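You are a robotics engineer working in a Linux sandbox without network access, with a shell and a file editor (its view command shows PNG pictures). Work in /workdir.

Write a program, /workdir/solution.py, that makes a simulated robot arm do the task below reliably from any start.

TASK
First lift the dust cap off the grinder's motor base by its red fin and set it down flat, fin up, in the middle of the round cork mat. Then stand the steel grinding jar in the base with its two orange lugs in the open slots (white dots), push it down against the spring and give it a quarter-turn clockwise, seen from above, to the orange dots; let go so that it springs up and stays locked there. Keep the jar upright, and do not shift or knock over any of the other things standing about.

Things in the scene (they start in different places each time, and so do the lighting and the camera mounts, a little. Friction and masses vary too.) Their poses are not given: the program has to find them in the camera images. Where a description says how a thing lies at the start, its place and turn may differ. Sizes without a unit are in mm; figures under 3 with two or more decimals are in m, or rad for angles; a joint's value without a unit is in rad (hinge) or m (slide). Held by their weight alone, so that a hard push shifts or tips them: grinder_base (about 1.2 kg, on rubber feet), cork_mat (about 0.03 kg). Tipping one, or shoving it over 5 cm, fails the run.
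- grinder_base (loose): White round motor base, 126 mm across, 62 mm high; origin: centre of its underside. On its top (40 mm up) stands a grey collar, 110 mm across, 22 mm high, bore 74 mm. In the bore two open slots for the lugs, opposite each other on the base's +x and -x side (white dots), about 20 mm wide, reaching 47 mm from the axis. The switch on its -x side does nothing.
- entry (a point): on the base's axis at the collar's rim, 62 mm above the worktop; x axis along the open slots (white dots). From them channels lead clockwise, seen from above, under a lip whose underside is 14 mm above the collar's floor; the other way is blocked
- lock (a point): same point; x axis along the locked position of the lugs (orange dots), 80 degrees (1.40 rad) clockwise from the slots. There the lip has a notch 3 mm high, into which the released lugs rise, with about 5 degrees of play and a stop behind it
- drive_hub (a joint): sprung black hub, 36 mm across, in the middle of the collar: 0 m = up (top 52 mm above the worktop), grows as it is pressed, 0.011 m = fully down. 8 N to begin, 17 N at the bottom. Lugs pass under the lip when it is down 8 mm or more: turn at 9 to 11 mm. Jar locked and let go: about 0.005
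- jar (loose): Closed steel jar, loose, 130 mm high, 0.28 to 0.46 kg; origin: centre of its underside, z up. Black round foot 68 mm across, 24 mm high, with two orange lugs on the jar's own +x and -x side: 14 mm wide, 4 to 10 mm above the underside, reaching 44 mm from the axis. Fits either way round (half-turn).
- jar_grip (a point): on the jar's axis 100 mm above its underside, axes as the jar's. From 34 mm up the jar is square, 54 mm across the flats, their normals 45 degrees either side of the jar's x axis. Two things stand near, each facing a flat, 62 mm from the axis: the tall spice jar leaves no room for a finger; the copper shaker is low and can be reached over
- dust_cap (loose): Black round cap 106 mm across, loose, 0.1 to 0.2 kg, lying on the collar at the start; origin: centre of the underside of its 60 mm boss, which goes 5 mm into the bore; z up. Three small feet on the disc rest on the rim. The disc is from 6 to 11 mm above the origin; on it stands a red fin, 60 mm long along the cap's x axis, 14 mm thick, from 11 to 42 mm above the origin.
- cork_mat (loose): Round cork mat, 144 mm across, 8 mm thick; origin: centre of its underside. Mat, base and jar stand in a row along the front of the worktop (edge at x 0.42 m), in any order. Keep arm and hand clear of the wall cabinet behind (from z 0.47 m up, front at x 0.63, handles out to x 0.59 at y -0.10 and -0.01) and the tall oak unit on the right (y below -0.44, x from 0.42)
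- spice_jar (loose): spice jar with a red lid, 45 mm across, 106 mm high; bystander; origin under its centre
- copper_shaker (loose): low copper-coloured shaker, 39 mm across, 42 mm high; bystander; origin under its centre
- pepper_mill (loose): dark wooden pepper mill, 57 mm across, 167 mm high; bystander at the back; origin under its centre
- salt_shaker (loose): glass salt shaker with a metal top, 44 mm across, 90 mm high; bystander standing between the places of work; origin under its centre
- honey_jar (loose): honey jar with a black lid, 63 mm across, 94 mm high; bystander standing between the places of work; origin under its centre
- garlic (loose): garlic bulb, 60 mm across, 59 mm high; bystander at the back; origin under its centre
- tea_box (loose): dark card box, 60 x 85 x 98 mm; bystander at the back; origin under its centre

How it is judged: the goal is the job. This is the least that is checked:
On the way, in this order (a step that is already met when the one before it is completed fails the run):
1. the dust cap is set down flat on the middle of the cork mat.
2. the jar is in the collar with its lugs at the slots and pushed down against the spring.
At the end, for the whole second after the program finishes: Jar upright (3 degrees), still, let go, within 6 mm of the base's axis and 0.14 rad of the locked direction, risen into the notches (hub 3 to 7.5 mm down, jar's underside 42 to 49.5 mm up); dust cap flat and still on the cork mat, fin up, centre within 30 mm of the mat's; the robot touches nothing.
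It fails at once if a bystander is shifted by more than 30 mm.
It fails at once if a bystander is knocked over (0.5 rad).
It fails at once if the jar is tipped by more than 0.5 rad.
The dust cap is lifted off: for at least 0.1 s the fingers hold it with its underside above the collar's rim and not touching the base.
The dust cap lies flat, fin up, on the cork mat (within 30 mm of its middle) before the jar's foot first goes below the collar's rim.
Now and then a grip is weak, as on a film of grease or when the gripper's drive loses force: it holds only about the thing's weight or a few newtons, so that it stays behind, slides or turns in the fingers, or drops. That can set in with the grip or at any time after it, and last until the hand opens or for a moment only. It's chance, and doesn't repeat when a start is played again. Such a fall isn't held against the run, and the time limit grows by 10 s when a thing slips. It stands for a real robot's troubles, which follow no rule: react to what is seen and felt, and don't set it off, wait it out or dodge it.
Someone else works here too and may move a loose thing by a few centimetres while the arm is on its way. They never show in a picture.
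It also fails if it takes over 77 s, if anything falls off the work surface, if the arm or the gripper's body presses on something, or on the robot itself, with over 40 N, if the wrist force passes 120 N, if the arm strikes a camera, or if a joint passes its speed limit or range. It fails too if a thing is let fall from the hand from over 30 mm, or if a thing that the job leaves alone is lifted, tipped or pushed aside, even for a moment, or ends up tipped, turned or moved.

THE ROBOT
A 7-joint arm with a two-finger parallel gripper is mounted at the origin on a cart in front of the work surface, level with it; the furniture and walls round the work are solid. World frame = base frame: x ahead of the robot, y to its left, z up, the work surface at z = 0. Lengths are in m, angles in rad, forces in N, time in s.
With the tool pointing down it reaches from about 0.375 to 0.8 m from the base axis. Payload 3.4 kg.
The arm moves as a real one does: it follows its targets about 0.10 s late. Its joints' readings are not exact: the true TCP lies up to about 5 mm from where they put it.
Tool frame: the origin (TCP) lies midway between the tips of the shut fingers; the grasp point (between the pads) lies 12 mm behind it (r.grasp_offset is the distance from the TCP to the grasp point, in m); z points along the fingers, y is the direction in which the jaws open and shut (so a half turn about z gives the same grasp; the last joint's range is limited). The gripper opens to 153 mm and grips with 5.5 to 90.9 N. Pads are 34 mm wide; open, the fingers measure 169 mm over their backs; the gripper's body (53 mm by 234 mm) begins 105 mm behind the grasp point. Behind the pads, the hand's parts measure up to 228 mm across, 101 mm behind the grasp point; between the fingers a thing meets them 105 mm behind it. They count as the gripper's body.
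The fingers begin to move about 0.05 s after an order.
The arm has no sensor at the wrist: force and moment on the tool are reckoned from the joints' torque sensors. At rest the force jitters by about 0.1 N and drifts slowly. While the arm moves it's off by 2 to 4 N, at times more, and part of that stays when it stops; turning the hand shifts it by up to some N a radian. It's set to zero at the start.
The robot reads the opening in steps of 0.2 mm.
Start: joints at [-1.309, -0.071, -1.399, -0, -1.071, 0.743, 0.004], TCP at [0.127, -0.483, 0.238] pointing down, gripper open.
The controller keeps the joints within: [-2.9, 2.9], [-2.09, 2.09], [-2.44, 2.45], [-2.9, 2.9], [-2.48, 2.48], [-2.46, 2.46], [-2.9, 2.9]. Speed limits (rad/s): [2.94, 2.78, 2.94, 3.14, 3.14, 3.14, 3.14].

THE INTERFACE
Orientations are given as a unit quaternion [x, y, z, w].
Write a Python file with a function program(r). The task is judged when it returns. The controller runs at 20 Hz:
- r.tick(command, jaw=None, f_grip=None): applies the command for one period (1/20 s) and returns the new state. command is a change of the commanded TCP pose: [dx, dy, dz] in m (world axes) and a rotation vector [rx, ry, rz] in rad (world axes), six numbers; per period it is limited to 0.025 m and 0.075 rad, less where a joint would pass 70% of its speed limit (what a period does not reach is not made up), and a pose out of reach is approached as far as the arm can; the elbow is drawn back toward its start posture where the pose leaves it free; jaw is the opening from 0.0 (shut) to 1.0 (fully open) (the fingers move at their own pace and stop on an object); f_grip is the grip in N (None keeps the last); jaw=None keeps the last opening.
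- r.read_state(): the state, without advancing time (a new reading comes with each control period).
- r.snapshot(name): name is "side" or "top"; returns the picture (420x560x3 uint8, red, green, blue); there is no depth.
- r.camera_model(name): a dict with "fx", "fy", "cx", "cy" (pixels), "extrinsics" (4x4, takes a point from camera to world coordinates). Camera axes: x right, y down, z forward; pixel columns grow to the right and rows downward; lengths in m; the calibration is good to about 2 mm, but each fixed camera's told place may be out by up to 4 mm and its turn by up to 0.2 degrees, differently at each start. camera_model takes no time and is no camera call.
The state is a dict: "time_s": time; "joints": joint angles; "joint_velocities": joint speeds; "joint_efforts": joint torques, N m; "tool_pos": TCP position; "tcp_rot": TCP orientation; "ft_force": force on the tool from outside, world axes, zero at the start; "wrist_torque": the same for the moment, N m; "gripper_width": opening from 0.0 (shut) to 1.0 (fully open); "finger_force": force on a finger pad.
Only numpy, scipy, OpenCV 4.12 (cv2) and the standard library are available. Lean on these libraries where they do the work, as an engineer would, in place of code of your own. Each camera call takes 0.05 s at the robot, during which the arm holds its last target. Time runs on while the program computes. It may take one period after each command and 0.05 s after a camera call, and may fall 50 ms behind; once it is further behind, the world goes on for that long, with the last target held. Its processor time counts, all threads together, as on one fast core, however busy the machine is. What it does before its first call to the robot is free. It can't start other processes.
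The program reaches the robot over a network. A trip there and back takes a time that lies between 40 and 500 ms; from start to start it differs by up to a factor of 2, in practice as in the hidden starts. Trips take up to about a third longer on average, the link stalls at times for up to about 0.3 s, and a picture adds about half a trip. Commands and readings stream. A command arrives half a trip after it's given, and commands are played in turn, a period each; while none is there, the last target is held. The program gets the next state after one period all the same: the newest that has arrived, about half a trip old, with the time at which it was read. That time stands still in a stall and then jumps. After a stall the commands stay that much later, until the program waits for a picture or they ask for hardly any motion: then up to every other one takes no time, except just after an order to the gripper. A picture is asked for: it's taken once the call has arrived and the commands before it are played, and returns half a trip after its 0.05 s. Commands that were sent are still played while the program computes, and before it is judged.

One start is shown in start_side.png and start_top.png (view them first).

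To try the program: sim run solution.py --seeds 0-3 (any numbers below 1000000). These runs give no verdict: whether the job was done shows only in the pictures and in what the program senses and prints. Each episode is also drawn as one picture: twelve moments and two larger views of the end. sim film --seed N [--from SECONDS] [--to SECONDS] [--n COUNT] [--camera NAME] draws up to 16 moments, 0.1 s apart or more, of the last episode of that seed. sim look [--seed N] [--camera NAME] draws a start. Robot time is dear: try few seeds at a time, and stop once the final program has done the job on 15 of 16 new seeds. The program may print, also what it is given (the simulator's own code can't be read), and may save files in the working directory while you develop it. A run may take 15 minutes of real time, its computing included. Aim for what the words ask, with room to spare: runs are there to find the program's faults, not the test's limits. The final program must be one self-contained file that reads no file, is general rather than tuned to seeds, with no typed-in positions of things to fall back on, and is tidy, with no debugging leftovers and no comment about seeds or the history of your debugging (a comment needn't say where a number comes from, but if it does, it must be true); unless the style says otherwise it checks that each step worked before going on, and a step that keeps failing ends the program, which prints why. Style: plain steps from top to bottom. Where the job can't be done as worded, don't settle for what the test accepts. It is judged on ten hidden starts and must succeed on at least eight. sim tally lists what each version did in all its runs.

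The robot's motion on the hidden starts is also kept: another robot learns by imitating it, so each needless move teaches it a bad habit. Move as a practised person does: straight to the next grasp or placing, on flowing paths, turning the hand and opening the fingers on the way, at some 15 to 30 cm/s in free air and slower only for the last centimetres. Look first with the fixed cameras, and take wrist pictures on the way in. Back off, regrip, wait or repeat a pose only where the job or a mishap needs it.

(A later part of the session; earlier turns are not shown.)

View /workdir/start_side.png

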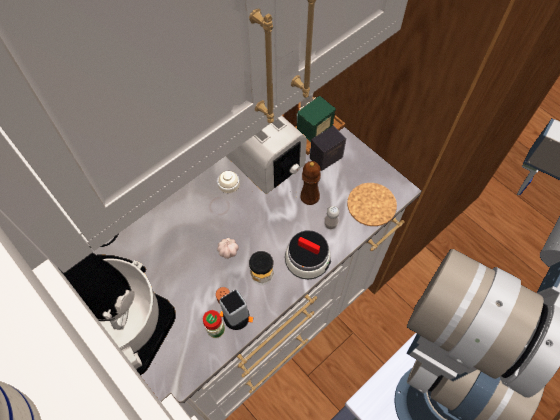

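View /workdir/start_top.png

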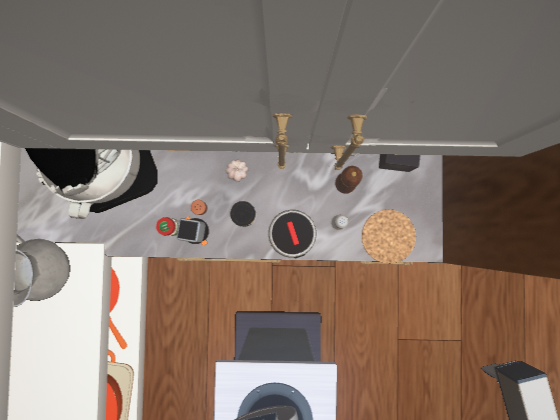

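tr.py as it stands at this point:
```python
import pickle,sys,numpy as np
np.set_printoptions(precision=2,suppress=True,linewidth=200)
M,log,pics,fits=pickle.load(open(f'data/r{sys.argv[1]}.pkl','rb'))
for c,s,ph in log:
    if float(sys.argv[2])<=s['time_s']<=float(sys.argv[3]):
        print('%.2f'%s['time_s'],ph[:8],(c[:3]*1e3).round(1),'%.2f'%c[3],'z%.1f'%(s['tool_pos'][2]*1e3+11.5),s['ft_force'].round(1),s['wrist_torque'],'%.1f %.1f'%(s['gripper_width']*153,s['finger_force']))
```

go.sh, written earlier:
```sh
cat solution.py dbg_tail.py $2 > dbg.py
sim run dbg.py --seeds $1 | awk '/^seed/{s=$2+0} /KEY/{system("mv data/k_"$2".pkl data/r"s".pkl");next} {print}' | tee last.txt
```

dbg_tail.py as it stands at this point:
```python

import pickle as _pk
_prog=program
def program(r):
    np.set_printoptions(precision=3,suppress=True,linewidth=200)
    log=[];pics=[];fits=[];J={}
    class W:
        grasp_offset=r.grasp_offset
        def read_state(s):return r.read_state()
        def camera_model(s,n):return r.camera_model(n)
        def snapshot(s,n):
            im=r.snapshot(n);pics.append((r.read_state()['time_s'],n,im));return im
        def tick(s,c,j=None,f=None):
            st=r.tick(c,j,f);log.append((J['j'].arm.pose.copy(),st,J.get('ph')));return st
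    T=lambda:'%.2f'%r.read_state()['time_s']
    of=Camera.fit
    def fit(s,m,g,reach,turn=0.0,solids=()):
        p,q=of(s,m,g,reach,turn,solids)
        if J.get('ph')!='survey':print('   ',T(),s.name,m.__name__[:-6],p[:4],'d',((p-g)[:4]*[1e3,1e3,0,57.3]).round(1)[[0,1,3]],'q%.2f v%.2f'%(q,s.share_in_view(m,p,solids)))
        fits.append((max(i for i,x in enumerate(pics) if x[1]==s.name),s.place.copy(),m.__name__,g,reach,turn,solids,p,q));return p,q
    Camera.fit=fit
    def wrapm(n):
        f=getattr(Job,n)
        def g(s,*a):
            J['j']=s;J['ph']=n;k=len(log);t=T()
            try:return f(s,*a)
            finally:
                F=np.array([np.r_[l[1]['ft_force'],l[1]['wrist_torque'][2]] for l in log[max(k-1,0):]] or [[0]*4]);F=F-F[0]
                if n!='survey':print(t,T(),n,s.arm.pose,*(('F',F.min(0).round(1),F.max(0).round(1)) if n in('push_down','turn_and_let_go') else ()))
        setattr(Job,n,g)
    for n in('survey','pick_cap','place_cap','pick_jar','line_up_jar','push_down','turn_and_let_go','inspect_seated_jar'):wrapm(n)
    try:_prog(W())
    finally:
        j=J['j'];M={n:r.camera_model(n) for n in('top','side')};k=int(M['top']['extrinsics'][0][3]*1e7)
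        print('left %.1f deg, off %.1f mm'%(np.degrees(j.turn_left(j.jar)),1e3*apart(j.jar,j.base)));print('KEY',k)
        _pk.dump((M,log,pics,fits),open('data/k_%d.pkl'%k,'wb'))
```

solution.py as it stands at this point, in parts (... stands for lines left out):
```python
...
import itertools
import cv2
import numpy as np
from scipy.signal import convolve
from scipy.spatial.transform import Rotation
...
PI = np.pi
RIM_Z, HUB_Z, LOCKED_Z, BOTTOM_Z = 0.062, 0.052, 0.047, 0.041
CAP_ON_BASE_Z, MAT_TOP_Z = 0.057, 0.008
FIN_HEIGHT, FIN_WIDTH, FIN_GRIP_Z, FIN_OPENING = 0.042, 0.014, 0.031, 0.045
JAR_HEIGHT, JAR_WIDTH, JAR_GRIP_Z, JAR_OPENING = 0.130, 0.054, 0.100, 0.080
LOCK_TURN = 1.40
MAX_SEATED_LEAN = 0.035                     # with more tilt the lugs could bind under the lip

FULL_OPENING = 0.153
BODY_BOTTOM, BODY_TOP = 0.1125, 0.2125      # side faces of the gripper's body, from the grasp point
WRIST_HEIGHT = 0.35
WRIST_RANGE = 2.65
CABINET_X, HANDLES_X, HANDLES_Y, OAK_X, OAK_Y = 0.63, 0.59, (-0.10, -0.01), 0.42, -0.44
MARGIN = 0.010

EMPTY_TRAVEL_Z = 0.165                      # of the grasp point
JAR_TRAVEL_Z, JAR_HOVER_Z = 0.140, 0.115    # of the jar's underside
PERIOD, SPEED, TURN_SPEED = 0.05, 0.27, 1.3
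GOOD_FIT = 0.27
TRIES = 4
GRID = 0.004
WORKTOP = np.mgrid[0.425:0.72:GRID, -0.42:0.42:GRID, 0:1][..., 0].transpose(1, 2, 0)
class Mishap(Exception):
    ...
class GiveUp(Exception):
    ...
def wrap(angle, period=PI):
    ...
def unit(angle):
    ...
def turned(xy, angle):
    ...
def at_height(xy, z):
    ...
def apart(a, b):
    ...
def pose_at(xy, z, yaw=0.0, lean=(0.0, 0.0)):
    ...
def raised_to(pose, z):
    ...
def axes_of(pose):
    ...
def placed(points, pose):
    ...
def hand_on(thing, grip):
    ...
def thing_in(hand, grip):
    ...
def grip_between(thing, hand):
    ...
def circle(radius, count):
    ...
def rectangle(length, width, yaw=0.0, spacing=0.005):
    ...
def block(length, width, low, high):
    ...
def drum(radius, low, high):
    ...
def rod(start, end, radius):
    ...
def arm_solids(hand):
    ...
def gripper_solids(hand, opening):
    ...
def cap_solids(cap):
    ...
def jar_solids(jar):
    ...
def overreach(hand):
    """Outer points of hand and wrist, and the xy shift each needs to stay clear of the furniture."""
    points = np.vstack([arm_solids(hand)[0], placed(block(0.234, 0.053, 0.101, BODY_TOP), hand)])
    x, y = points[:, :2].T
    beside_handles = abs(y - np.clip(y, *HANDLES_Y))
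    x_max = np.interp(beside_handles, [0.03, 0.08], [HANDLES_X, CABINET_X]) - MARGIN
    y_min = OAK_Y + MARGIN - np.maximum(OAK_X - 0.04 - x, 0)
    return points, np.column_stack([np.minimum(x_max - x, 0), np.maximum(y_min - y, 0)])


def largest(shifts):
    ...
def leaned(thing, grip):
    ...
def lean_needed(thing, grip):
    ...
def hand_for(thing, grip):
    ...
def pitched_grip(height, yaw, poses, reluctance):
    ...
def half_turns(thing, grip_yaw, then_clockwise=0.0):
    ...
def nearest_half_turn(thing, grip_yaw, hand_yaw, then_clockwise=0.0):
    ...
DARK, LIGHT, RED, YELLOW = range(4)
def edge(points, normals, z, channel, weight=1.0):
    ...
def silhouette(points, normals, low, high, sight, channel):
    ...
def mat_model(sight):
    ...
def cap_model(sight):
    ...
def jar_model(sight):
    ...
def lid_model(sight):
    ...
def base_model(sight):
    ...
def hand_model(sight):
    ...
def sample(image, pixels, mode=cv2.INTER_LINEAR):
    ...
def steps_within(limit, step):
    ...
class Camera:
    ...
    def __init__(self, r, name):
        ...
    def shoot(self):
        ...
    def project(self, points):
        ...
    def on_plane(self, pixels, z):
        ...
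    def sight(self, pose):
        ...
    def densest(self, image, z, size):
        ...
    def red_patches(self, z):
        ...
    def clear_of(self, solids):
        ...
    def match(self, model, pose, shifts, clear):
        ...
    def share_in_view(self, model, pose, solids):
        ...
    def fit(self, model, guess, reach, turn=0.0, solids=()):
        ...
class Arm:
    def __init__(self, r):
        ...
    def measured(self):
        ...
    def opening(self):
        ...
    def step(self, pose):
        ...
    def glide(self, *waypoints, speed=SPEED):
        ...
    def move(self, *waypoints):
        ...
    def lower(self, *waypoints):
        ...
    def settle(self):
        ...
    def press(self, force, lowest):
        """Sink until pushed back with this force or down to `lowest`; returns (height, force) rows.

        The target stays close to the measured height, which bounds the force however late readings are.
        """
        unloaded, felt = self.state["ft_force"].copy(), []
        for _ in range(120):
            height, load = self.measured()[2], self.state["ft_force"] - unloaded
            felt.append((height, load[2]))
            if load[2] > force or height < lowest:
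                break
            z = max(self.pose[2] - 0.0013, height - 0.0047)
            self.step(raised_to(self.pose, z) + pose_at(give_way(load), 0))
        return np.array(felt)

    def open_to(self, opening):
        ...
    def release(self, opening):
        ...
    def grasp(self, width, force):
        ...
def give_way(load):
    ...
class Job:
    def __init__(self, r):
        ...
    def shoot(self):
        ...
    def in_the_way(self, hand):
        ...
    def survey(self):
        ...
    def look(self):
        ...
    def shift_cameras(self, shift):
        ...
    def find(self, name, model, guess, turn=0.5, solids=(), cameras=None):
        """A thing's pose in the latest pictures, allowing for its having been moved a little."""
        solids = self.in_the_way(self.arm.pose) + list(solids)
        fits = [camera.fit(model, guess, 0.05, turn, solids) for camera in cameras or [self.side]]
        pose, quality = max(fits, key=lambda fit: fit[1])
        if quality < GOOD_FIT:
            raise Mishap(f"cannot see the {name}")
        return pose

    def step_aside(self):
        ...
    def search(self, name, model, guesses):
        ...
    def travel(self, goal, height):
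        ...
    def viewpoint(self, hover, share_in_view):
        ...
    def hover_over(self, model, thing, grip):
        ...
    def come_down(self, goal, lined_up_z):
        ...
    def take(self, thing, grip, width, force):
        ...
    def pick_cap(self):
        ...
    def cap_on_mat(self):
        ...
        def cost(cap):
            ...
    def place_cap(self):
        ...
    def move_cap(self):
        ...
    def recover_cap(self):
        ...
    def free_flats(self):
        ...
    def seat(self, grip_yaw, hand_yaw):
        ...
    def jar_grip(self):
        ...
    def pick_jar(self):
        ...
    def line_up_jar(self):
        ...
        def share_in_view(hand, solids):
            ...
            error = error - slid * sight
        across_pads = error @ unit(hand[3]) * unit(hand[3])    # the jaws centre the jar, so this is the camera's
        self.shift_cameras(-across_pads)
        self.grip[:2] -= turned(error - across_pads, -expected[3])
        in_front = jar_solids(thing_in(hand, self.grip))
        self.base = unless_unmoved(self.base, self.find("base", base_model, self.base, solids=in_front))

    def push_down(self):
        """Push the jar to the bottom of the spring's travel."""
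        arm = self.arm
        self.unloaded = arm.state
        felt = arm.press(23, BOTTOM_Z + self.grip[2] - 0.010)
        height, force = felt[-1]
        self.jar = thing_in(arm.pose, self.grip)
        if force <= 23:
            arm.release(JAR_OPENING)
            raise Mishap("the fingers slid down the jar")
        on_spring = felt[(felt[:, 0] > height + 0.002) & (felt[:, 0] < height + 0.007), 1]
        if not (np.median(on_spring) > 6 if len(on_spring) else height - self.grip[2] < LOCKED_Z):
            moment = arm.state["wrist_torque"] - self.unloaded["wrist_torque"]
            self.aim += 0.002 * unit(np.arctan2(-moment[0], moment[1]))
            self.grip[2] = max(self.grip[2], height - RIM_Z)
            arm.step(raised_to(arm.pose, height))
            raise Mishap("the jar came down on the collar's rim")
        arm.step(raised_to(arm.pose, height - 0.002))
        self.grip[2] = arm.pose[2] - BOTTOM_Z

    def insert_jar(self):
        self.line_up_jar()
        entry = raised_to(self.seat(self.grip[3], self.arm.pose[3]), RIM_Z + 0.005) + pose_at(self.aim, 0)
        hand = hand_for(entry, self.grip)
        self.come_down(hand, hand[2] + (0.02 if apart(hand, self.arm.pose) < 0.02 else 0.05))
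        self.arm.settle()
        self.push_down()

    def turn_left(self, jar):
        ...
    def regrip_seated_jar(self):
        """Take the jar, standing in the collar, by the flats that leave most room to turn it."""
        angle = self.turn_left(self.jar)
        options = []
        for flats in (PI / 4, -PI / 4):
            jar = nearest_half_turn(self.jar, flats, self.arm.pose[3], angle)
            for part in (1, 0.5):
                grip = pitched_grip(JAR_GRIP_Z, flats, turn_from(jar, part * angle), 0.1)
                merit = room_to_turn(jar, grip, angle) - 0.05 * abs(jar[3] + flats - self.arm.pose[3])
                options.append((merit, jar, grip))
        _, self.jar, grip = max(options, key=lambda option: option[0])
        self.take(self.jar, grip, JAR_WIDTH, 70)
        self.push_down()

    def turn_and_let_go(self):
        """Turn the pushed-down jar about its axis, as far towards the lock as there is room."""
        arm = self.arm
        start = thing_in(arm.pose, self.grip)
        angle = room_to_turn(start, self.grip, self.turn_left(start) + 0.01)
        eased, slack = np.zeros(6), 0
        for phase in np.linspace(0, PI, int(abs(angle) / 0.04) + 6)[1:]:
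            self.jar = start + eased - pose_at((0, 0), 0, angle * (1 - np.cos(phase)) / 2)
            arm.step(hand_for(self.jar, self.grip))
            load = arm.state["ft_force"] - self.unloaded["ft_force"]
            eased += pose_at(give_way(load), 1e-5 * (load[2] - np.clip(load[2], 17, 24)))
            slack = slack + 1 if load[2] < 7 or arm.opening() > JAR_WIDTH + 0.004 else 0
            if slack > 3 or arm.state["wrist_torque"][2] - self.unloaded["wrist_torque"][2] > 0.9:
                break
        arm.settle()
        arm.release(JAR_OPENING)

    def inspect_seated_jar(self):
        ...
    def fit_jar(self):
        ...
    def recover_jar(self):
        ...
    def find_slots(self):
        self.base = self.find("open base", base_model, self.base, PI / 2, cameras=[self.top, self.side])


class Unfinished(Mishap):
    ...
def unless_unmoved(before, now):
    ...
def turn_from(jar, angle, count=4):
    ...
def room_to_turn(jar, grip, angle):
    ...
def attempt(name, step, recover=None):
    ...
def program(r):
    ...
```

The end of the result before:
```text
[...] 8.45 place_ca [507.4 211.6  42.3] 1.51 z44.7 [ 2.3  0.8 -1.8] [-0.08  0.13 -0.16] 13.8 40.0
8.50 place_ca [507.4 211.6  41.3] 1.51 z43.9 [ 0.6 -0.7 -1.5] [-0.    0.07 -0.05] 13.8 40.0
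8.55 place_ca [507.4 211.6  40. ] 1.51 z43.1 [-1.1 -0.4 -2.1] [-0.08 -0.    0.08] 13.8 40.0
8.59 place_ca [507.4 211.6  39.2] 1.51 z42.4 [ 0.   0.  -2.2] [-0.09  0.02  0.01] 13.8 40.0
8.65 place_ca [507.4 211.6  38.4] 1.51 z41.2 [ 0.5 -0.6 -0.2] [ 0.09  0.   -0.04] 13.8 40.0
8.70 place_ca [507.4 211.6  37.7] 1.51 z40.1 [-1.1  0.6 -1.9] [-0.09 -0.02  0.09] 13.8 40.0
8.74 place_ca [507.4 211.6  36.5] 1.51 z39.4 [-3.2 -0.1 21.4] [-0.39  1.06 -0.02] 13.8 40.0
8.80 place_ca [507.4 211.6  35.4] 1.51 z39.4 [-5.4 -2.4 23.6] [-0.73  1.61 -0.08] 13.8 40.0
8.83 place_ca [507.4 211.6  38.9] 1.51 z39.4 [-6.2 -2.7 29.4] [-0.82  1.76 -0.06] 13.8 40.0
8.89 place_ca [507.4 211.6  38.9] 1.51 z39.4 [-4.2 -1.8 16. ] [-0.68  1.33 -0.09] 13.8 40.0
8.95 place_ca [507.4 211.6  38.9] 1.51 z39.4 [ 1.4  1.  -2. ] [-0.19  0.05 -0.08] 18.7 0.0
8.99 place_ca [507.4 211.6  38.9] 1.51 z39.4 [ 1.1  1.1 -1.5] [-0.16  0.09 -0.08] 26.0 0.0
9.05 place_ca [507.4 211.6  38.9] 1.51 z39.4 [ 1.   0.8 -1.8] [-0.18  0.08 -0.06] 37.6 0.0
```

```bash
cd /workdir; cat > ed.py <<'E'
def rep(*pairs):
    s=open('solution.py').read()
    for a,b in zip(pairs[::2],pairs[1::2]):
        assert s.count(a)==1,(s.count(a),a)
        s=s.replace(a,b)
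    open('solution.py','w').write(s)
E
python3 - <<'E'
from ed import rep
rep("CABINET_X, HANDLES_X, HANDLES_Y, OAK_X, OAK_Y = 0.63, 0.59, (-0.10, -0.01), 0.42, -0.44",
"CABINET_X, CABINET_Z, HANDLES_X, HANDLES_Y = 0.63, 0.47, 0.59, (-0.10, -0.01)\nOAK_X, OAK_Y = 0.42, -0.44",
"""    points = np.vstack([arm_solids(hand)[0], placed(block(0.234, 0.053, 0.101, BODY_TOP), hand)])
""","""    body = placed(block(0.234, 0.053, 0.101, BODY_TOP), hand)
    points = np.vstack([body, arm_solids(hand)[0]])
""",
"    y_min = OAK_Y","    x_max[np.flatnonzero(body[:, 2] < CABINET_Z - MARGIN)] = np.inf\n    y_min = OAK_Y",
"z = max(self.pose[2] - 0.0013, height - 0.0047)","z = max(self.pose[2] - 0.0013, height - 0.005 - 0.00012 * max(load[2], 0))",
'''    def push_down(self):
        """Push the jar to the bottom of the spring's travel."""''','''    def push_down(self, in_collar):
        """Push the jar to the bottom of the spring's travel; a stop without the spring is the rim."""''',
"""        on_spring = felt[(felt[:, 0] > height + 0.002) & (felt[:, 0] < height + 0.007), 1]
        if not (np.median(on_spring) > 6 if len(on_spring) else height - self.grip[2] < LOCKED_Z):
""","""        before_stop = felt[(felt[:, 0] > height + 0.002) & (felt[:, 0] < height + 0.008), 1]
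        felt_spring = len(before_stop) and np.median(before_stop) > 6
        if not (felt_spring or in_collar and height - self.grip[2] < HUB_Z):
""",
"""        arm.step(raised_to(arm.pose, height - 0.002))
        self.grip[2] = arm.pose[2] - BOTTOM_Z""","""        arm.step(raised_to(arm.pose, height - 0.0035))
        self.grip[2] = height - BOTTOM_Z""",
"settle()\n        self.push_down()","settle()\n        self.push_down(in_collar=False)",
"70)\n        self.push_down()","70)\n        self.push_down(in_collar=True)",
"1e-5 * (load[2] - np.clip(load[2], 17, 24))","2.5e-5 * (load[2] - np.clip(load[2], 20, 25))",
"""        self.base = self.find("open base", base_model, self.base, PI / 2, cameras=[self.top, self.side])""",
"""        solids = self.in_the_way(self.arm.pose)
        camera = max((self.top, self.side), key=lambda camera: camera.share_in_view(base_model, self.base, solids))
        self.base = self.find("open base", base_model, self.base, PI / 2, cameras=[camera])""")
E
bash go.sh 0-3
```

```text
seed 0: stopped at 17.42 s: the program stopped with an error, or used up its computing time (17.42 s, 0.68 s of it while the program computed)
  peaks (forces smoothed over 0.04 s; joint_speed as a share of its limit): {'wrist_N': 23.31, 'joint_speed': 0.55}
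  printed:
    Traceback (most recent call last):
      File "/workdir/dbg.py", line 925, in program
        try:_prog(W())
            ~~~~~^^^^^
      File "/workdir/dbg.py", line 890, in program
        attempt("fitting the jar", job.fit_jar, job.recover_jar)
        ~~~~~~~^^^^^^^^^^^^^^^^^^^^^^^^^^^^^^^^^^^^^^^^^^^^^^^^^
      File "/workdir/dbg.py", line 876, in attempt
        step()
        ~~~~^^
      File "/workdir/dbg.py", line 824, in fit_jar
        self.insert_jar()
        ~~~~~~~~~~~~~~~^^
      File "/workdir/dbg.py", line 774, in insert_jar
        self.push_down(in_collar=False)
        ~~~~~~~~~~~~~~^^^^^^^^^^^^^^^^^
    TypeError: program.<locals>.wrapm.<locals>.g() got an unexpected keyword argument 'in_collar'
        3.44 side hand [ 0.535 -0.137  0.166  2.436] d [ 3.3 -1.1  0. ] q0.40 v0.66
        3.49 side cap [ 0.529 -0.136  0.057  0.965] d [-3.  -0.3  5.7] q0.52 v0.57
    0.60 4.74 pick_cap [ 0.529 -0.136  0.088  2.536  0.     0.   ]
        6.43 side hand [ 0.527 -0.329  0.156  2.536] d [-5.2  3.5  0. ] q0.32 v0.66
        6.43 side mat [ 0.536 -0.338  0.     0.   ] d [ 3.3 -3.3  0. ] q0.39 v0.71
        8.72 side cap [ 0.539 -0.341  0.008  0.895] d [ 3.3 -2.7 -4. ] q0.46 v0.33
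    4.74 8.72 place_cap [ 0.536 -0.335  0.041  2.536  0.     0.098]
        8.86 top base [ 0.534 -0.138  0.     0.365] d [ 4.4 -2.8 20.9] q0.50 v1.00
        12.25 side hand [0.556 0.211 0.166 1.104] d [ 4.  -3.8  0. ] q0.49 v0.47
        12.30 side jar [0.551 0.216 0.    1.899] d [-2.   0.5  0.6] q0.65 v0.72
    8.86 13.50 pick_jar [ 0.551  0.216  0.1    1.104 -0.037  0.018]
        16.51 side hand [ 0.534 -0.139  0.216  2.721] d [ 0.6 -0.3  0. ] q0.40 v0.78
        16.51 side jar [ 0.534 -0.139  0.116  3.507] d [ 0.  -0.8  0. ] q0.57 v0.67
        16.59 side base [ 0.529 -0.134  0.     0.365] d [-4.4  4.5  0. ] q0.53 v0.83
    13.50 16.59 line_up_jar [ 0.534 -0.139  0.215  2.721 -0.017 -0.038]
    left -12.5 deg, off 350.4 mm
seed 1: stopped at 16.42 s: the program stopped with an error, or used up its computing time (16.42 s, 0.66 s of it while the program computed)
  peaks (forces smoothed over 0.04 s; joint_speed as a share of its limit): {'wrist_N': 37.31, 'joint_speed': 0.24}
  printed:
    Traceback (most recent call last):
      File "/workdir/dbg.py", line 925, in program
        try:_prog(W())
            ~~~~~^^^^^
      File "/workdir/dbg.py", line 890, in program
        attempt("fitting the jar", job.fit_jar, job.recover_jar)
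        ~~~~~~~^^^^^^^^^^^^^^^^^^^^^^^^^^^^^^^^^^^^^^^^^^^^^^^^^
      File "/workdir/dbg.py", line 876, in attempt
        step()
        ~~~~^^
      File "/workdir/dbg.py", line 824, in fit_jar
        self.insert_jar()
        ~~~~~~~~~~~~~~~^^
      File "/workdir/dbg.py", line 774, in insert_jar
        self.push_down(in_collar=False)
        ~~~~~~~~~~~~~~^^^^^^^^^^^^^^^^^
    TypeError: program.<locals>.wrapm.<locals>.g() got an unexpected keyword argument 'in_collar'
        2.92 side hand [ 0.509 -0.31   0.166  0.928] d [-0.3 -3.1  0. ] q0.45 v0.65
        2.96 side cap [ 0.51  -0.305  0.057 -0.668] d [ 0.6  2.7 -1.4] q0.58 v0.93
    0.57 4.17 pick_cap [ 0.51  -0.305  0.088  0.903  0.     0.008]
        6.19 side hand [ 0.493 -0.042  0.157  0.903] d [1.3 1.1 0. ] q0.54 v0.69
        6.19 side mat [ 0.491 -0.041  0.     0.   ] d [-0.5  1.1  0. ] q0.51 v0.68
        8.44 side cap [ 0.491 -0.039  0.008 -0.683] d [ 0.2  1.4 -0.9] q0.64 v0.70
    4.17 8.44 place_cap [ 0.491 -0.041  0.039  0.903 -0.004  0.003]
        8.58 top base [ 0.509 -0.305  0.    -0.145] d [-1.4 -0.2 -8.3] q0.57 v1.00
        10.91 side hand [0.512 0.253 0.166 0.673] d [1.  3.3 0. ] q0.49 v0.62
        10.96 side jar [ 0.509  0.25   0.    -0.123] d [-1.9 -1.4 -0.6] q0.61 v0.63
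    8.58 12.09 pick_jar [ 0.509  0.25   0.1    0.673 -0.025  0.031]
        15.48 side hand [ 0.505 -0.31   0.216  0.64 ] d [-4.  -4.8  0. ] q0.42 v0.67
        15.48 side jar [ 0.508 -0.303  0.116 -0.145] d [-0.6  1.9  0. ] q0.54 v0.79
        15.53 side base [ 0.511 -0.304  0.    -0.135] d [1.9 0.8 0.6] q0.57 v0.79
    12.09 15.53 line_up_jar [ 0.509 -0.305  0.215  0.64  -0.024  0.032]
    left 82.1 deg, off 554.6 mm
seed 2: stopped at 17.30 s: the program stopped with an error, or used up its computing time (17.3 s, 0.62 s of it while the program computed)
  peaks (forces smoothed over 0.04 s; joint_speed as a share of its limit): {'wrist_N': 38.05, 'joint_speed': 0.49}; upsets: ['cork_mat was moved 19 mm at 6.1 s']
  printed:
    Traceback (most recent call last):
      File "/workdir/dbg.py", line 925, in program
        try:_prog(W())
            ~~~~~^^^^^
      File "/workdir/dbg.py", line 890, in program
        attempt("fitting the jar", job.fit_jar, job.recover_jar)
        ~~~~~~~^^^^^^^^^^^^^^^^^^^^^^^^^^^^^^^^^^^^^^^^^^^^^^^^^
      File "/workdir/dbg.py", line 876, in attempt
        step()
        ~~~~^^
      File "/workdir/dbg.py", line 824, in fit_jar
        self.insert_jar()
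        ~~~~~~~~~~~~~~~^^
      File "/workdir/dbg.py", line 774, in insert_jar
        self.push_down(in_collar=False)
        ~~~~~~~~~~~~~~^^^^^^^^^^^^^^^^^
    TypeError: program.<locals>.wrapm.<locals>.g() got an unexpected keyword argument 'in_collar'
        3.58 side hand [ 0.509 -0.029  0.166  1.516] d [ 5.2 -0.5  0. ] q0.51 v0.62
        3.61 side cap [ 0.5   -0.027  0.057 -0.065] d [-4.5  0.3 -0.6] q0.61 v0.79
    0.64 4.92 pick_cap [ 0.5   -0.027  0.088  1.506  0.     0.   ]
        7.00 side hand [0.497 0.222 0.157 1.506] d [0.7 1.  0. ] q0.50 v0.51
        7.00 side mat [0.507 0.212 0.    0.   ] d [ 11.5 -10.3   0. ] q0.50 v0.62
        9.29 side cap [ 0.507  0.214  0.008 -0.065] d [-0.2  2.3  0. ] q0.60 v0.53
    4.92 9.29 place_cap [0.507 0.212 0.039 1.506 0.    0.   ]
        9.43 top base [ 0.499 -0.029  0.    -0.705] d [ -1.   -1.  -40.4] q0.49 v1.00
        12.73 side hand [ 0.494 -0.296  0.166  3.402] d [-2.6 -1.3  0. ] q0.40 v0.70
        12.78 side jar [ 0.493 -0.294  0.     2.592] d [-3.5  1.  -1.4] q0.63 v0.73
    9.43 13.93 pick_jar [ 0.493 -0.294  0.1    3.402  0.     0.   ]
        16.20 side hand [ 0.501 -0.028  0.217  3.222] d [1.6 1.  0. ] q0.39 v0.81
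        16.20 side jar [ 0.501 -0.027  0.117  2.437] d [2.3 2.2 0. ] q0.55 v0.66
        16.28 side base [ 0.497 -0.028  0.    -0.705] d [-1.7  0.5  0. ] q0.58 v0.86
    13.93 16.28 line_up_jar [ 0.499 -0.029  0.215  3.222  0.     0.   ]
    left 90.5 deg, off 266.2 mm
seed 3: stopped at 16.80 s: the program stopped with an error, or used up its computing time (16.8 s, 0.65 s of it while the program computed)
  peaks (forces smoothed over 0.04 s; joint_speed as a share of its limit): {'wrist_N': 44.43, 'joint_speed': 0.38}; upsets: ['cork_mat was moved 25 mm at 2.4 s']
  printed:
    Traceback (most recent call last):
      File "/workdir/dbg.py", line 925, in program
        try:_prog(W())
            ~~~~~^^^^^
      File "/workdir/dbg.py", line 890, in program
        attempt("fitting the jar", job.fit_jar, job.recover_jar)
        ~~~~~~~^^^^^^^^^^^^^^^^^^^^^^^^^^^^^^^^^^^^^^^^^^^^^^^^^
      File "/workdir/dbg.py", line 876, in attempt
        step()
        ~~~~^^
      File "/workdir/dbg.py", line 824, in fit_jar
        self.insert_jar()
        ~~~~~~~~~~~~~~~^^
      File "/workdir/dbg.py", line 774, in insert_jar
        self.push_down(in_collar=False)
        ~~~~~~~~~~~~~~^^^^^^^^^^^^^^^^^
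    TypeError: program.<locals>.wrapm.<locals>.g() got an unexpected keyword argument 'in_collar'
        3.04 side hand [ 0.544 -0.265  0.166  0.733] d [ 2.5 -7.5  0. ] q0.45 v0.64
        3.10 side cap [ 0.54  -0.249  0.057 -0.852] d [-2.5  7.3 -0.9] q0.60 v0.96
    0.57 4.29 pick_cap [ 0.54  -0.249  0.088  0.718  0.     0.   ]
        6.12 side hand [ 0.488 -0.046  0.157  0.718] d [-0.2  1.4  0. ] q0.63 v0.71
        6.12 side mat [ 0.474 -0.019  0.     0.   ] d [-14.4  26.7   0. ] q0.47 v0.74
        8.67 side cap [ 0.475 -0.019  0.008 -0.338] d [1.5 0.5 0.9] q0.53 v0.57
    4.29 8.67 place_cap [ 0.474 -0.019  0.039  1.218  0.     0.   ]
        8.78 top base [ 0.54  -0.25   0.    -0.545] d [  0.6  -0.6 -31.2] q0.53 v1.00
        11.20 side hand [0.558 0.247 0.166 0.657] d [1.7 3.8 0. ] q0.38 v0.27
        11.25 side jar [0.554 0.247 0.    1.462] d [-2.5  2.   1.1] q0.54 v0.72
    8.78 12.44 pick_jar [ 0.553  0.247  0.1    0.657 -0.074  0.095]
        15.91 side hand [ 0.536 -0.249  0.217  1.811] d [-4.4  0.3  0. ] q0.36 v0.73
        15.91 side jar [ 0.542 -0.257  0.117  2.597] d [ 1.1 -8.1  0. ] q0.54 v0.58
        15.98 side base [ 0.541 -0.247  0.    -0.53 ] d [0.2 3.3 0.9] q0.61 v0.83
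    12.44 15.98 line_up_jar [ 0.54  -0.25   0.215  1.811 -0.117 -0.029]
    left 14.1 deg, off 493.4 mm
seed 0 drawn, picture: /workdir/pics/film_25_0.png
seed 1 drawn, picture: /workdir/pics/film_25_1.png
seed 2 drawn, picture: /workdir/pics/film_25_2.png
seed 3 drawn, picture: /workdir/pics/film_25_3.png
4 run
```

```bash
cd /workdir; sed -i 's/def g(s,\*a)/def g(s,*a,**kw)/; s/return f(s,\*a)/return f(s,*a,**kw)/' dbg_tail.py
cat > vf.py <<'E'
import pickle,sys,solution as S
from solution import *
class R:
    def __init__(s,M):s.M=M
    def camera_model(s,n):return s.M[n]
    def snapshot(s,n):return s.im
def each(seed,names):
    M,log,pics,fits=pickle.load(open(f'data/r{seed}.pkl','rb'));r=R(M);C={n:Camera(r,n) for n in M}
    for t,n,im in pics[:2]: r.im=im;C[n].shoot()
    for f in fits[6:]:
        if f[2][:-6] in names:
            t,n,im=pics[f[0]];c=C[n];r.im=im;c.shoot();c.place=f[1];yield t,c,im,getattr(S,f[2]),f
if __name__=='__main__':
  T=[]
  for a in sys.argv[1:]:
    seed,names=a.split(':')
    for t,c,im,m,f in each(seed,names.split(',')):
        p=f[7];tw=(c.place-p[:3])@axes_of(p);pr=m(tw[:2]/tw[2]);u=c.project(placed((pr[:,:3]+pr[:,3:6])/2,p))
        h=80 if 'hand' in f[2] else 40;k=200/h;o=u.mean(0)-h
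        z=cv2.warpAffine(im[...,::-1].copy(),np.array([[k,0,-k*o[0]],[0,k,-k*o[1]]]),(400,400),flags=cv2.INTER_CUBIC)
        cl=c.clear_of(f[6])
        for x in u:cv2.circle(z,tuple(((x-o)*k).round().astype(int)),1,(0,255,0) if cl[min(int(x[1]),419),int(x[0])] else (255,0,255),-1)
        cv2.putText(z,f'{seed} {t:.1f} {f[2]} {f[8]:.2f}',(3,15),0,.5,(0,255,255),1);T.append(z)
  while len(T)%4:T.append(T[0]*0)
  cv2.imwrite('t.png',np.vstack([np.hstack(T[k:k+4]) for k in range(0,len(T),4)]))
E
python3 vf.py 3:hand,jar,base 0:hand,cap,jar,base
```

View /workdir/t.png

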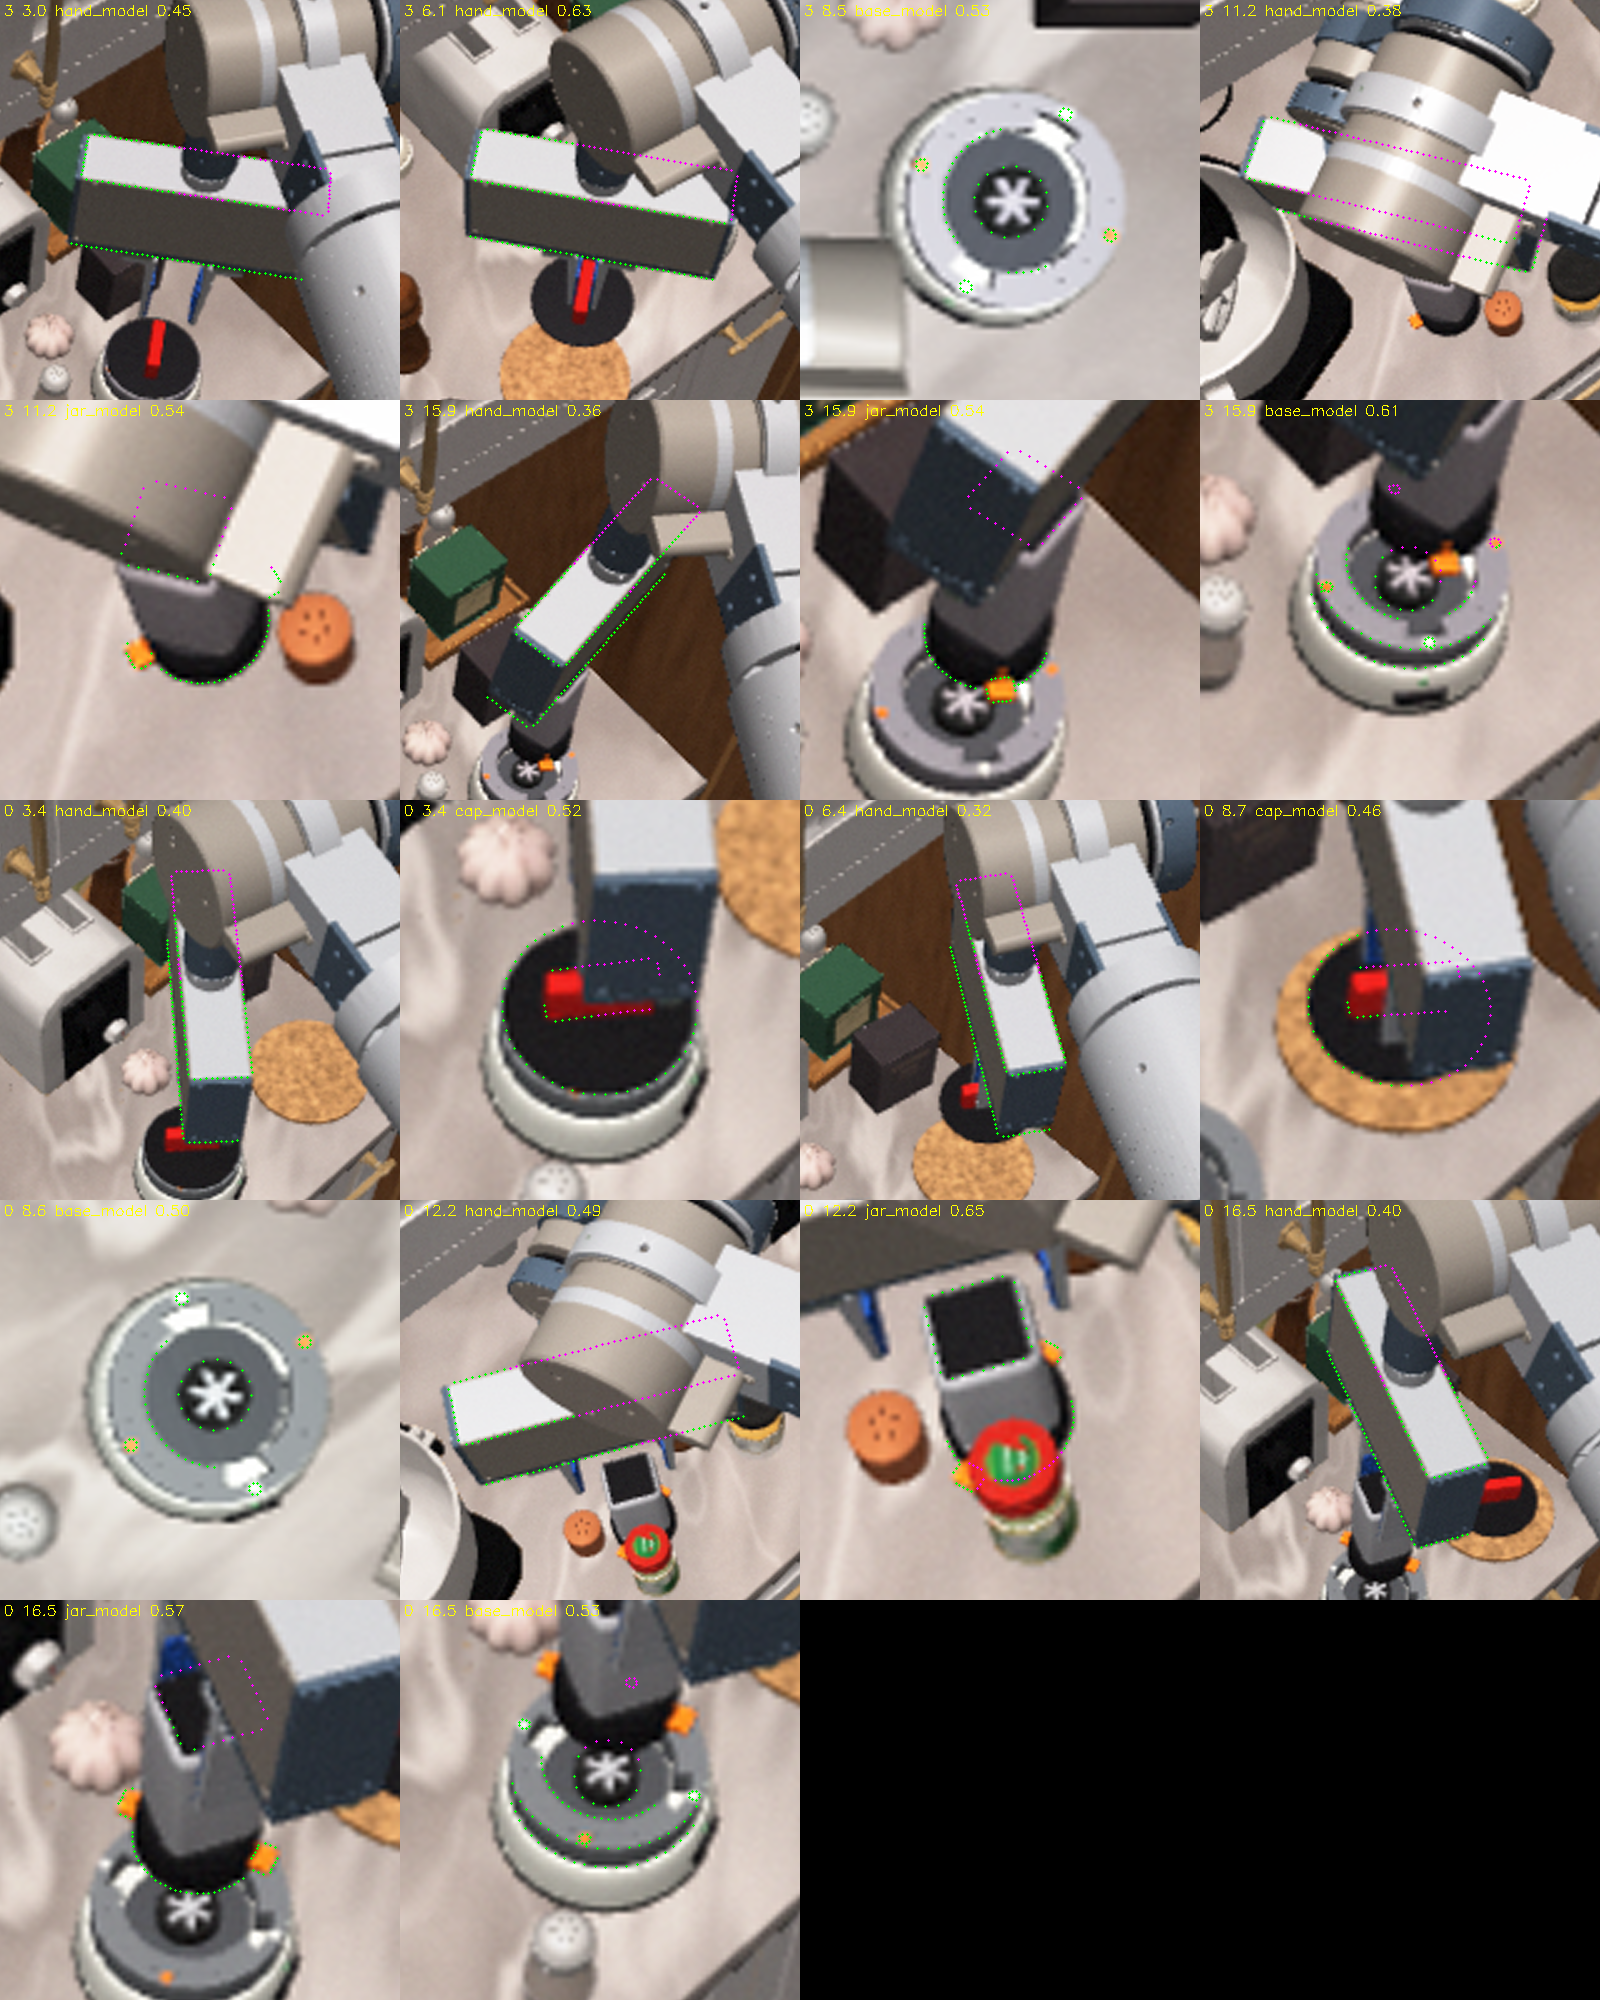

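```bash
cd /workdir; cat > t5.py <<'E'
import pickle,sys
from solution import *
np.set_printoptions(precision=3,suppress=True,linewidth=200)
class R: grasp_offset=.0115
for seed in sys.argv[1:]:
    M,log,pics,fits=pickle.load(open(f'data/r{seed}.pkl','rb'))
    a=Arm.__new__(Arm);a.r=R
    ts=[p[0] for p in pics]
    for t in ts[2:]:
        c,s,ph=[l for l in log if l[1]['time_s']>t][0]
        a.state=s;d=a.measured()-c;d[3]=wrap(d[3]);print(seed,'%.2f'%t,ph,(d*1e3).round(1),s['joints'])
E
python3 t5.py 0 1 2 3; python3 tr.py 3 11.9 13.2
```

```text
0 3.44 pick_cap [-0.6 -0.9  0.7 -0.9 -0.8 -0.9] [-0.249  0.077 -1.428  0.001 -0.97   0.666 -1.113]
0 6.43 place_cap [-0.   0.3  0.5  2.5 -0.5 -1.9] [-0.498  0.258 -1.269 -0.076 -0.871  0.701 -1.465]
0 8.57 pick_jar [-0.1 -0.5  0.3  2.3 -0.6 -1. ] [-0.495  0.344 -1.401 -0.087 -0.801  0.551 -1.443]
0 8.72 pick_jar [-0.1 -0.5  0.3  2.3 -0.6 -1. ] [-0.495  0.344 -1.401 -0.087 -0.801  0.551 -1.443]
0 12.25 pick_jar [-0.7 -0.9  0.8 -0.4 -0.6  0.7] [ 0.423  0.145 -1.369 -0.063 -0.919  0.658  0.889]
0 16.51 line_up_jar [ 0.2  0.1  0.8  1.  -0.7 -1.2] [-0.288  0.068 -1.339  0.043 -0.992  0.736 -1.432]
1 2.92 pick_cap [-0.5 -0.1  1.1 -0.2 -1.4  1. ] [-0.537  0.163 -1.346 -0.004 -0.915  0.676  0.105]
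1 6.19 place_cap [ 0.1 -1.3  1.  -1.6 -1.2  1.1] [-0.08  -0.084 -1.595 -0.004 -1.041  0.585  0.589]
1 8.32 pick_jar [ 0.2 -0.3  0.5 -0.  -1.4  0.7] [-0.076 -0.003 -1.759 -0.003 -0.947  0.432  0.592]
1 8.44 pick_jar [ 0.2 -0.3  0.5 -0.  -1.4  0.7] [-0.076 -0.003 -1.759 -0.003 -0.947  0.432  0.592]
1 10.91 pick_jar [ 0.  -1.3  1.1 -1.3 -0.9  1.2] [ 0.493  0.126 -1.382 -0.041 -0.944  0.683  1.39 ]
1 15.48 line_up_jar [ 0.2  0.4  1.2  1.2 -1.2  1.1] [-0.524  0.152 -1.26  -0.016 -0.938  0.753  0.403]
2 3.58 pick_cap [-0.6 -0.9  0.7 -1.2 -1.3 -0. ] [-0.053 -0.052 -1.55   0.    -1.026  0.617  0.003]
2 7.00 place_cap [ 0.1 -1.1  1.  -1.4 -1.4  0.1] [ 0.423  0.063 -1.46  -0.001 -0.972  0.646  0.489]
2 9.18 pick_jar [ 0.1 -0.5  0.3  0.1 -1.5  0.3] [ 0.398  0.166 -1.592 -0.001 -0.884  0.499  0.463]
2 9.29 pick_jar [ 0.1 -0.5  0.3  0.1 -1.5  0.3] [ 0.398  0.166 -1.592 -0.001 -0.884  0.499  0.463]
2 12.73 pick_jar [ 0.2  0.2  1.3  0.9 -0.3 -1.3] [-0.534  0.161 -1.343  0.001 -0.935  0.703 -2.366]
2 16.20 line_up_jar [ 0.3 -1.1  1.4 -1.3 -1.  -1.4] [-0.057 -0.073 -1.467  0.001 -1.061  0.686 -1.707]
3 3.04 pick_cap [-0.7 -0.7  0.9 -1.  -0.9  1.2] [-0.44   0.224 -1.279 -0.001 -0.906  0.731  0.398]
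3 6.12 place_cap [ 0.4 -1.2  1.1 -1.5 -1.3  1.2] [-0.091 -0.087 -1.597 -0.001 -1.045  0.586  0.763]
3 8.54 pick_jar [ 0.3 -0.4  0.5 -0.  -1.8  0.6] [-0.037 -0.053 -1.807 -0.001 -0.968  0.418  0.316]
3 8.67 pick_jar [ 0.3 -0.4  0.5 -0.  -1.8  0.6] [-0.037 -0.053 -1.807 -0.001 -0.968  0.418  0.316]
3 11.20 pick_jar [-0.3 -1.2  1.1 -1.  -0.1  0.6] [ 0.54   0.212 -1.309 -0.16  -0.897  0.705  1.448]
3 15.91 line_up_jar [ 0.7  0.6  1.8  2.  -2.4  0.2] [-0.495  0.092 -1.325  0.082 -0.941  0.691 -0.728]
11.94 pick_jar [553.5 246.5 109.3] 0.66 z123.1 [ 0.3 -0.9 -2.4] [-0.01  0.07  0.  ] 80.1 0.0
12.00 pick_jar [553.5 246.5 105. ] 0.66 z114.0 [-2.3 -0.  -3.9] [0.02 0.26 0.07] 80.1 0.0
12.05 pick_jar [553.5 246.5 102.2] 0.66 z107.6 [-1.  -2.2 -2.6] [-0.05  0.18  0.05] 80.1 0.0
12.09 pick_jar [553.5 246.5 100.7] 0.66 z103.7 [-0.6 -0.3 -4.5] [0.02 0.13 0.01] 80.1 0.0
12.14 pick_jar [553.5 246.5 100.1] 0.66 z100.8 [-1.   0.5 -4.1] [0.07 0.16 0.01] 80.1 0.0
12.19 pick_jar [553.5 246.5 100. ] 0.66 z99.7 [-0.8 -1.2 -2.1] [0.   0.16 0.03] 80.1 0.0
12.25 pick_jar [553.5 246.5 100. ] 0.66 z99.9 [ 0.  -1.7 -2.6] [-0.06  0.09  0.02] 80.1 0.0
12.30 pick_jar [553.5 246.5 100. ] 0.66 z100.2 [-0.9 -1.2 -2.6] [-0.03  0.15  0.04] 75.2 0.0
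12.35 pick_jar [553.5 246.5 100. ] 0.66 z100.6 [-1.2 -1.1 -2.1] [-0.03  0.18  0.04] 66.2 0.0
12.39 pick_jar [553.5 246.5 100. ] 0.66 z100.8 [-0.9 -1.6 -0.6] [-0.02  0.18  0.06] 57.6 0.0
12.44 pick_jar [553.5 246.5 100. ] 0.66 z101.0 [-0.7 -1.2 -4.8] [0.05 0.15 0.06] 53.9 69.8
12.49 line_up_ [553.5 246.5 100. ] 0.66 z101.0 [-1.7 -1.3 -5.6] [-0.01  0.28  0.07] 53.9 69.8
12.55 line_up_ [553.5 246.5 100.2] 0.66 z101.0 [-1.9 -0.9 -5.7] [0.04 0.27 0.07] 53.9 69.8
12.59 line_up_ [553.5 246.5 101.1] 0.66 z101.0 [-1.4 -0.6 -6.1] [0.04 0.22 0.05] 53.9 69.8
12.65 line_up_ [553.5 246.5 103.4] 0.66 z101.1 [-1.6 -1.6 -6.7] [-0.03  0.26  0.07] 53.9 69.8
12.70 line_up_ [553.5 246.5 107.7] 0.66 z101.7 [-2.4 -1.7 -6.7] [-0.01  0.29  0.11] 53.9 69.8
12.74 line_up_ [553.5 246.5 114.4] 0.66 z103.2 [-1.3 -0.2 -7.7] [0.07 0.24 0.06] 53.9 69.8
12.79 line_up_ [553.5 246.5 123.5] 0.66 z106.7 [-2.  -0.1 -5.6] [0.15 0.32 0.05] 53.9 69.8
12.84 line_up_ [553.5 246.5 134.7] 0.66 z112.7 [-0.2  0.5 -6.7] [ 0.18  0.2  -0.01] 53.9 69.8
12.89 line_up_ [553.5 246.5 147.2] 0.66 z121.5 [-0.7 -0.5 -9.5] [0.03 0.2  0.01] 53.9 69.8
12.95 line_up_ [553.5 246.5 160.4] 0.66 z135.0 [ 0.4 -1.  -7.9] [0.01 0.13 0.  ] 53.9 69.8
12.99 line_up_ [553.5 246.5 173.8] 0.66 z146.2 [-2.9  0.7 -5.5] [0.18 0.37 0.09] 53.9 69.8
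13.05 line_up_ [553.5 246.4 187.2] 0.66 z162.7 [-1.5  1.  -6.5] [0.15 0.24 0.04] 53.9 69.8
13.10 line_up_ [553.4 245.8 200. ] 0.66 z176.9 [-1.3 -1.7 -4.4] [-0.06  0.24  0.04] 53.9 69.8
13.14 line_up_ [553.4 244.1 211.7] 0.66 z187.7 [-0.4  1.6 -5.8] [0.19 0.12 0.02] 53.9 69.8
13.20 line_up_ [553.2 240.7 221.7] 0.67 z201.4 [-0.2  0.6 -4.9] [0.17 0.14 0.02] 53.9 69.8
```

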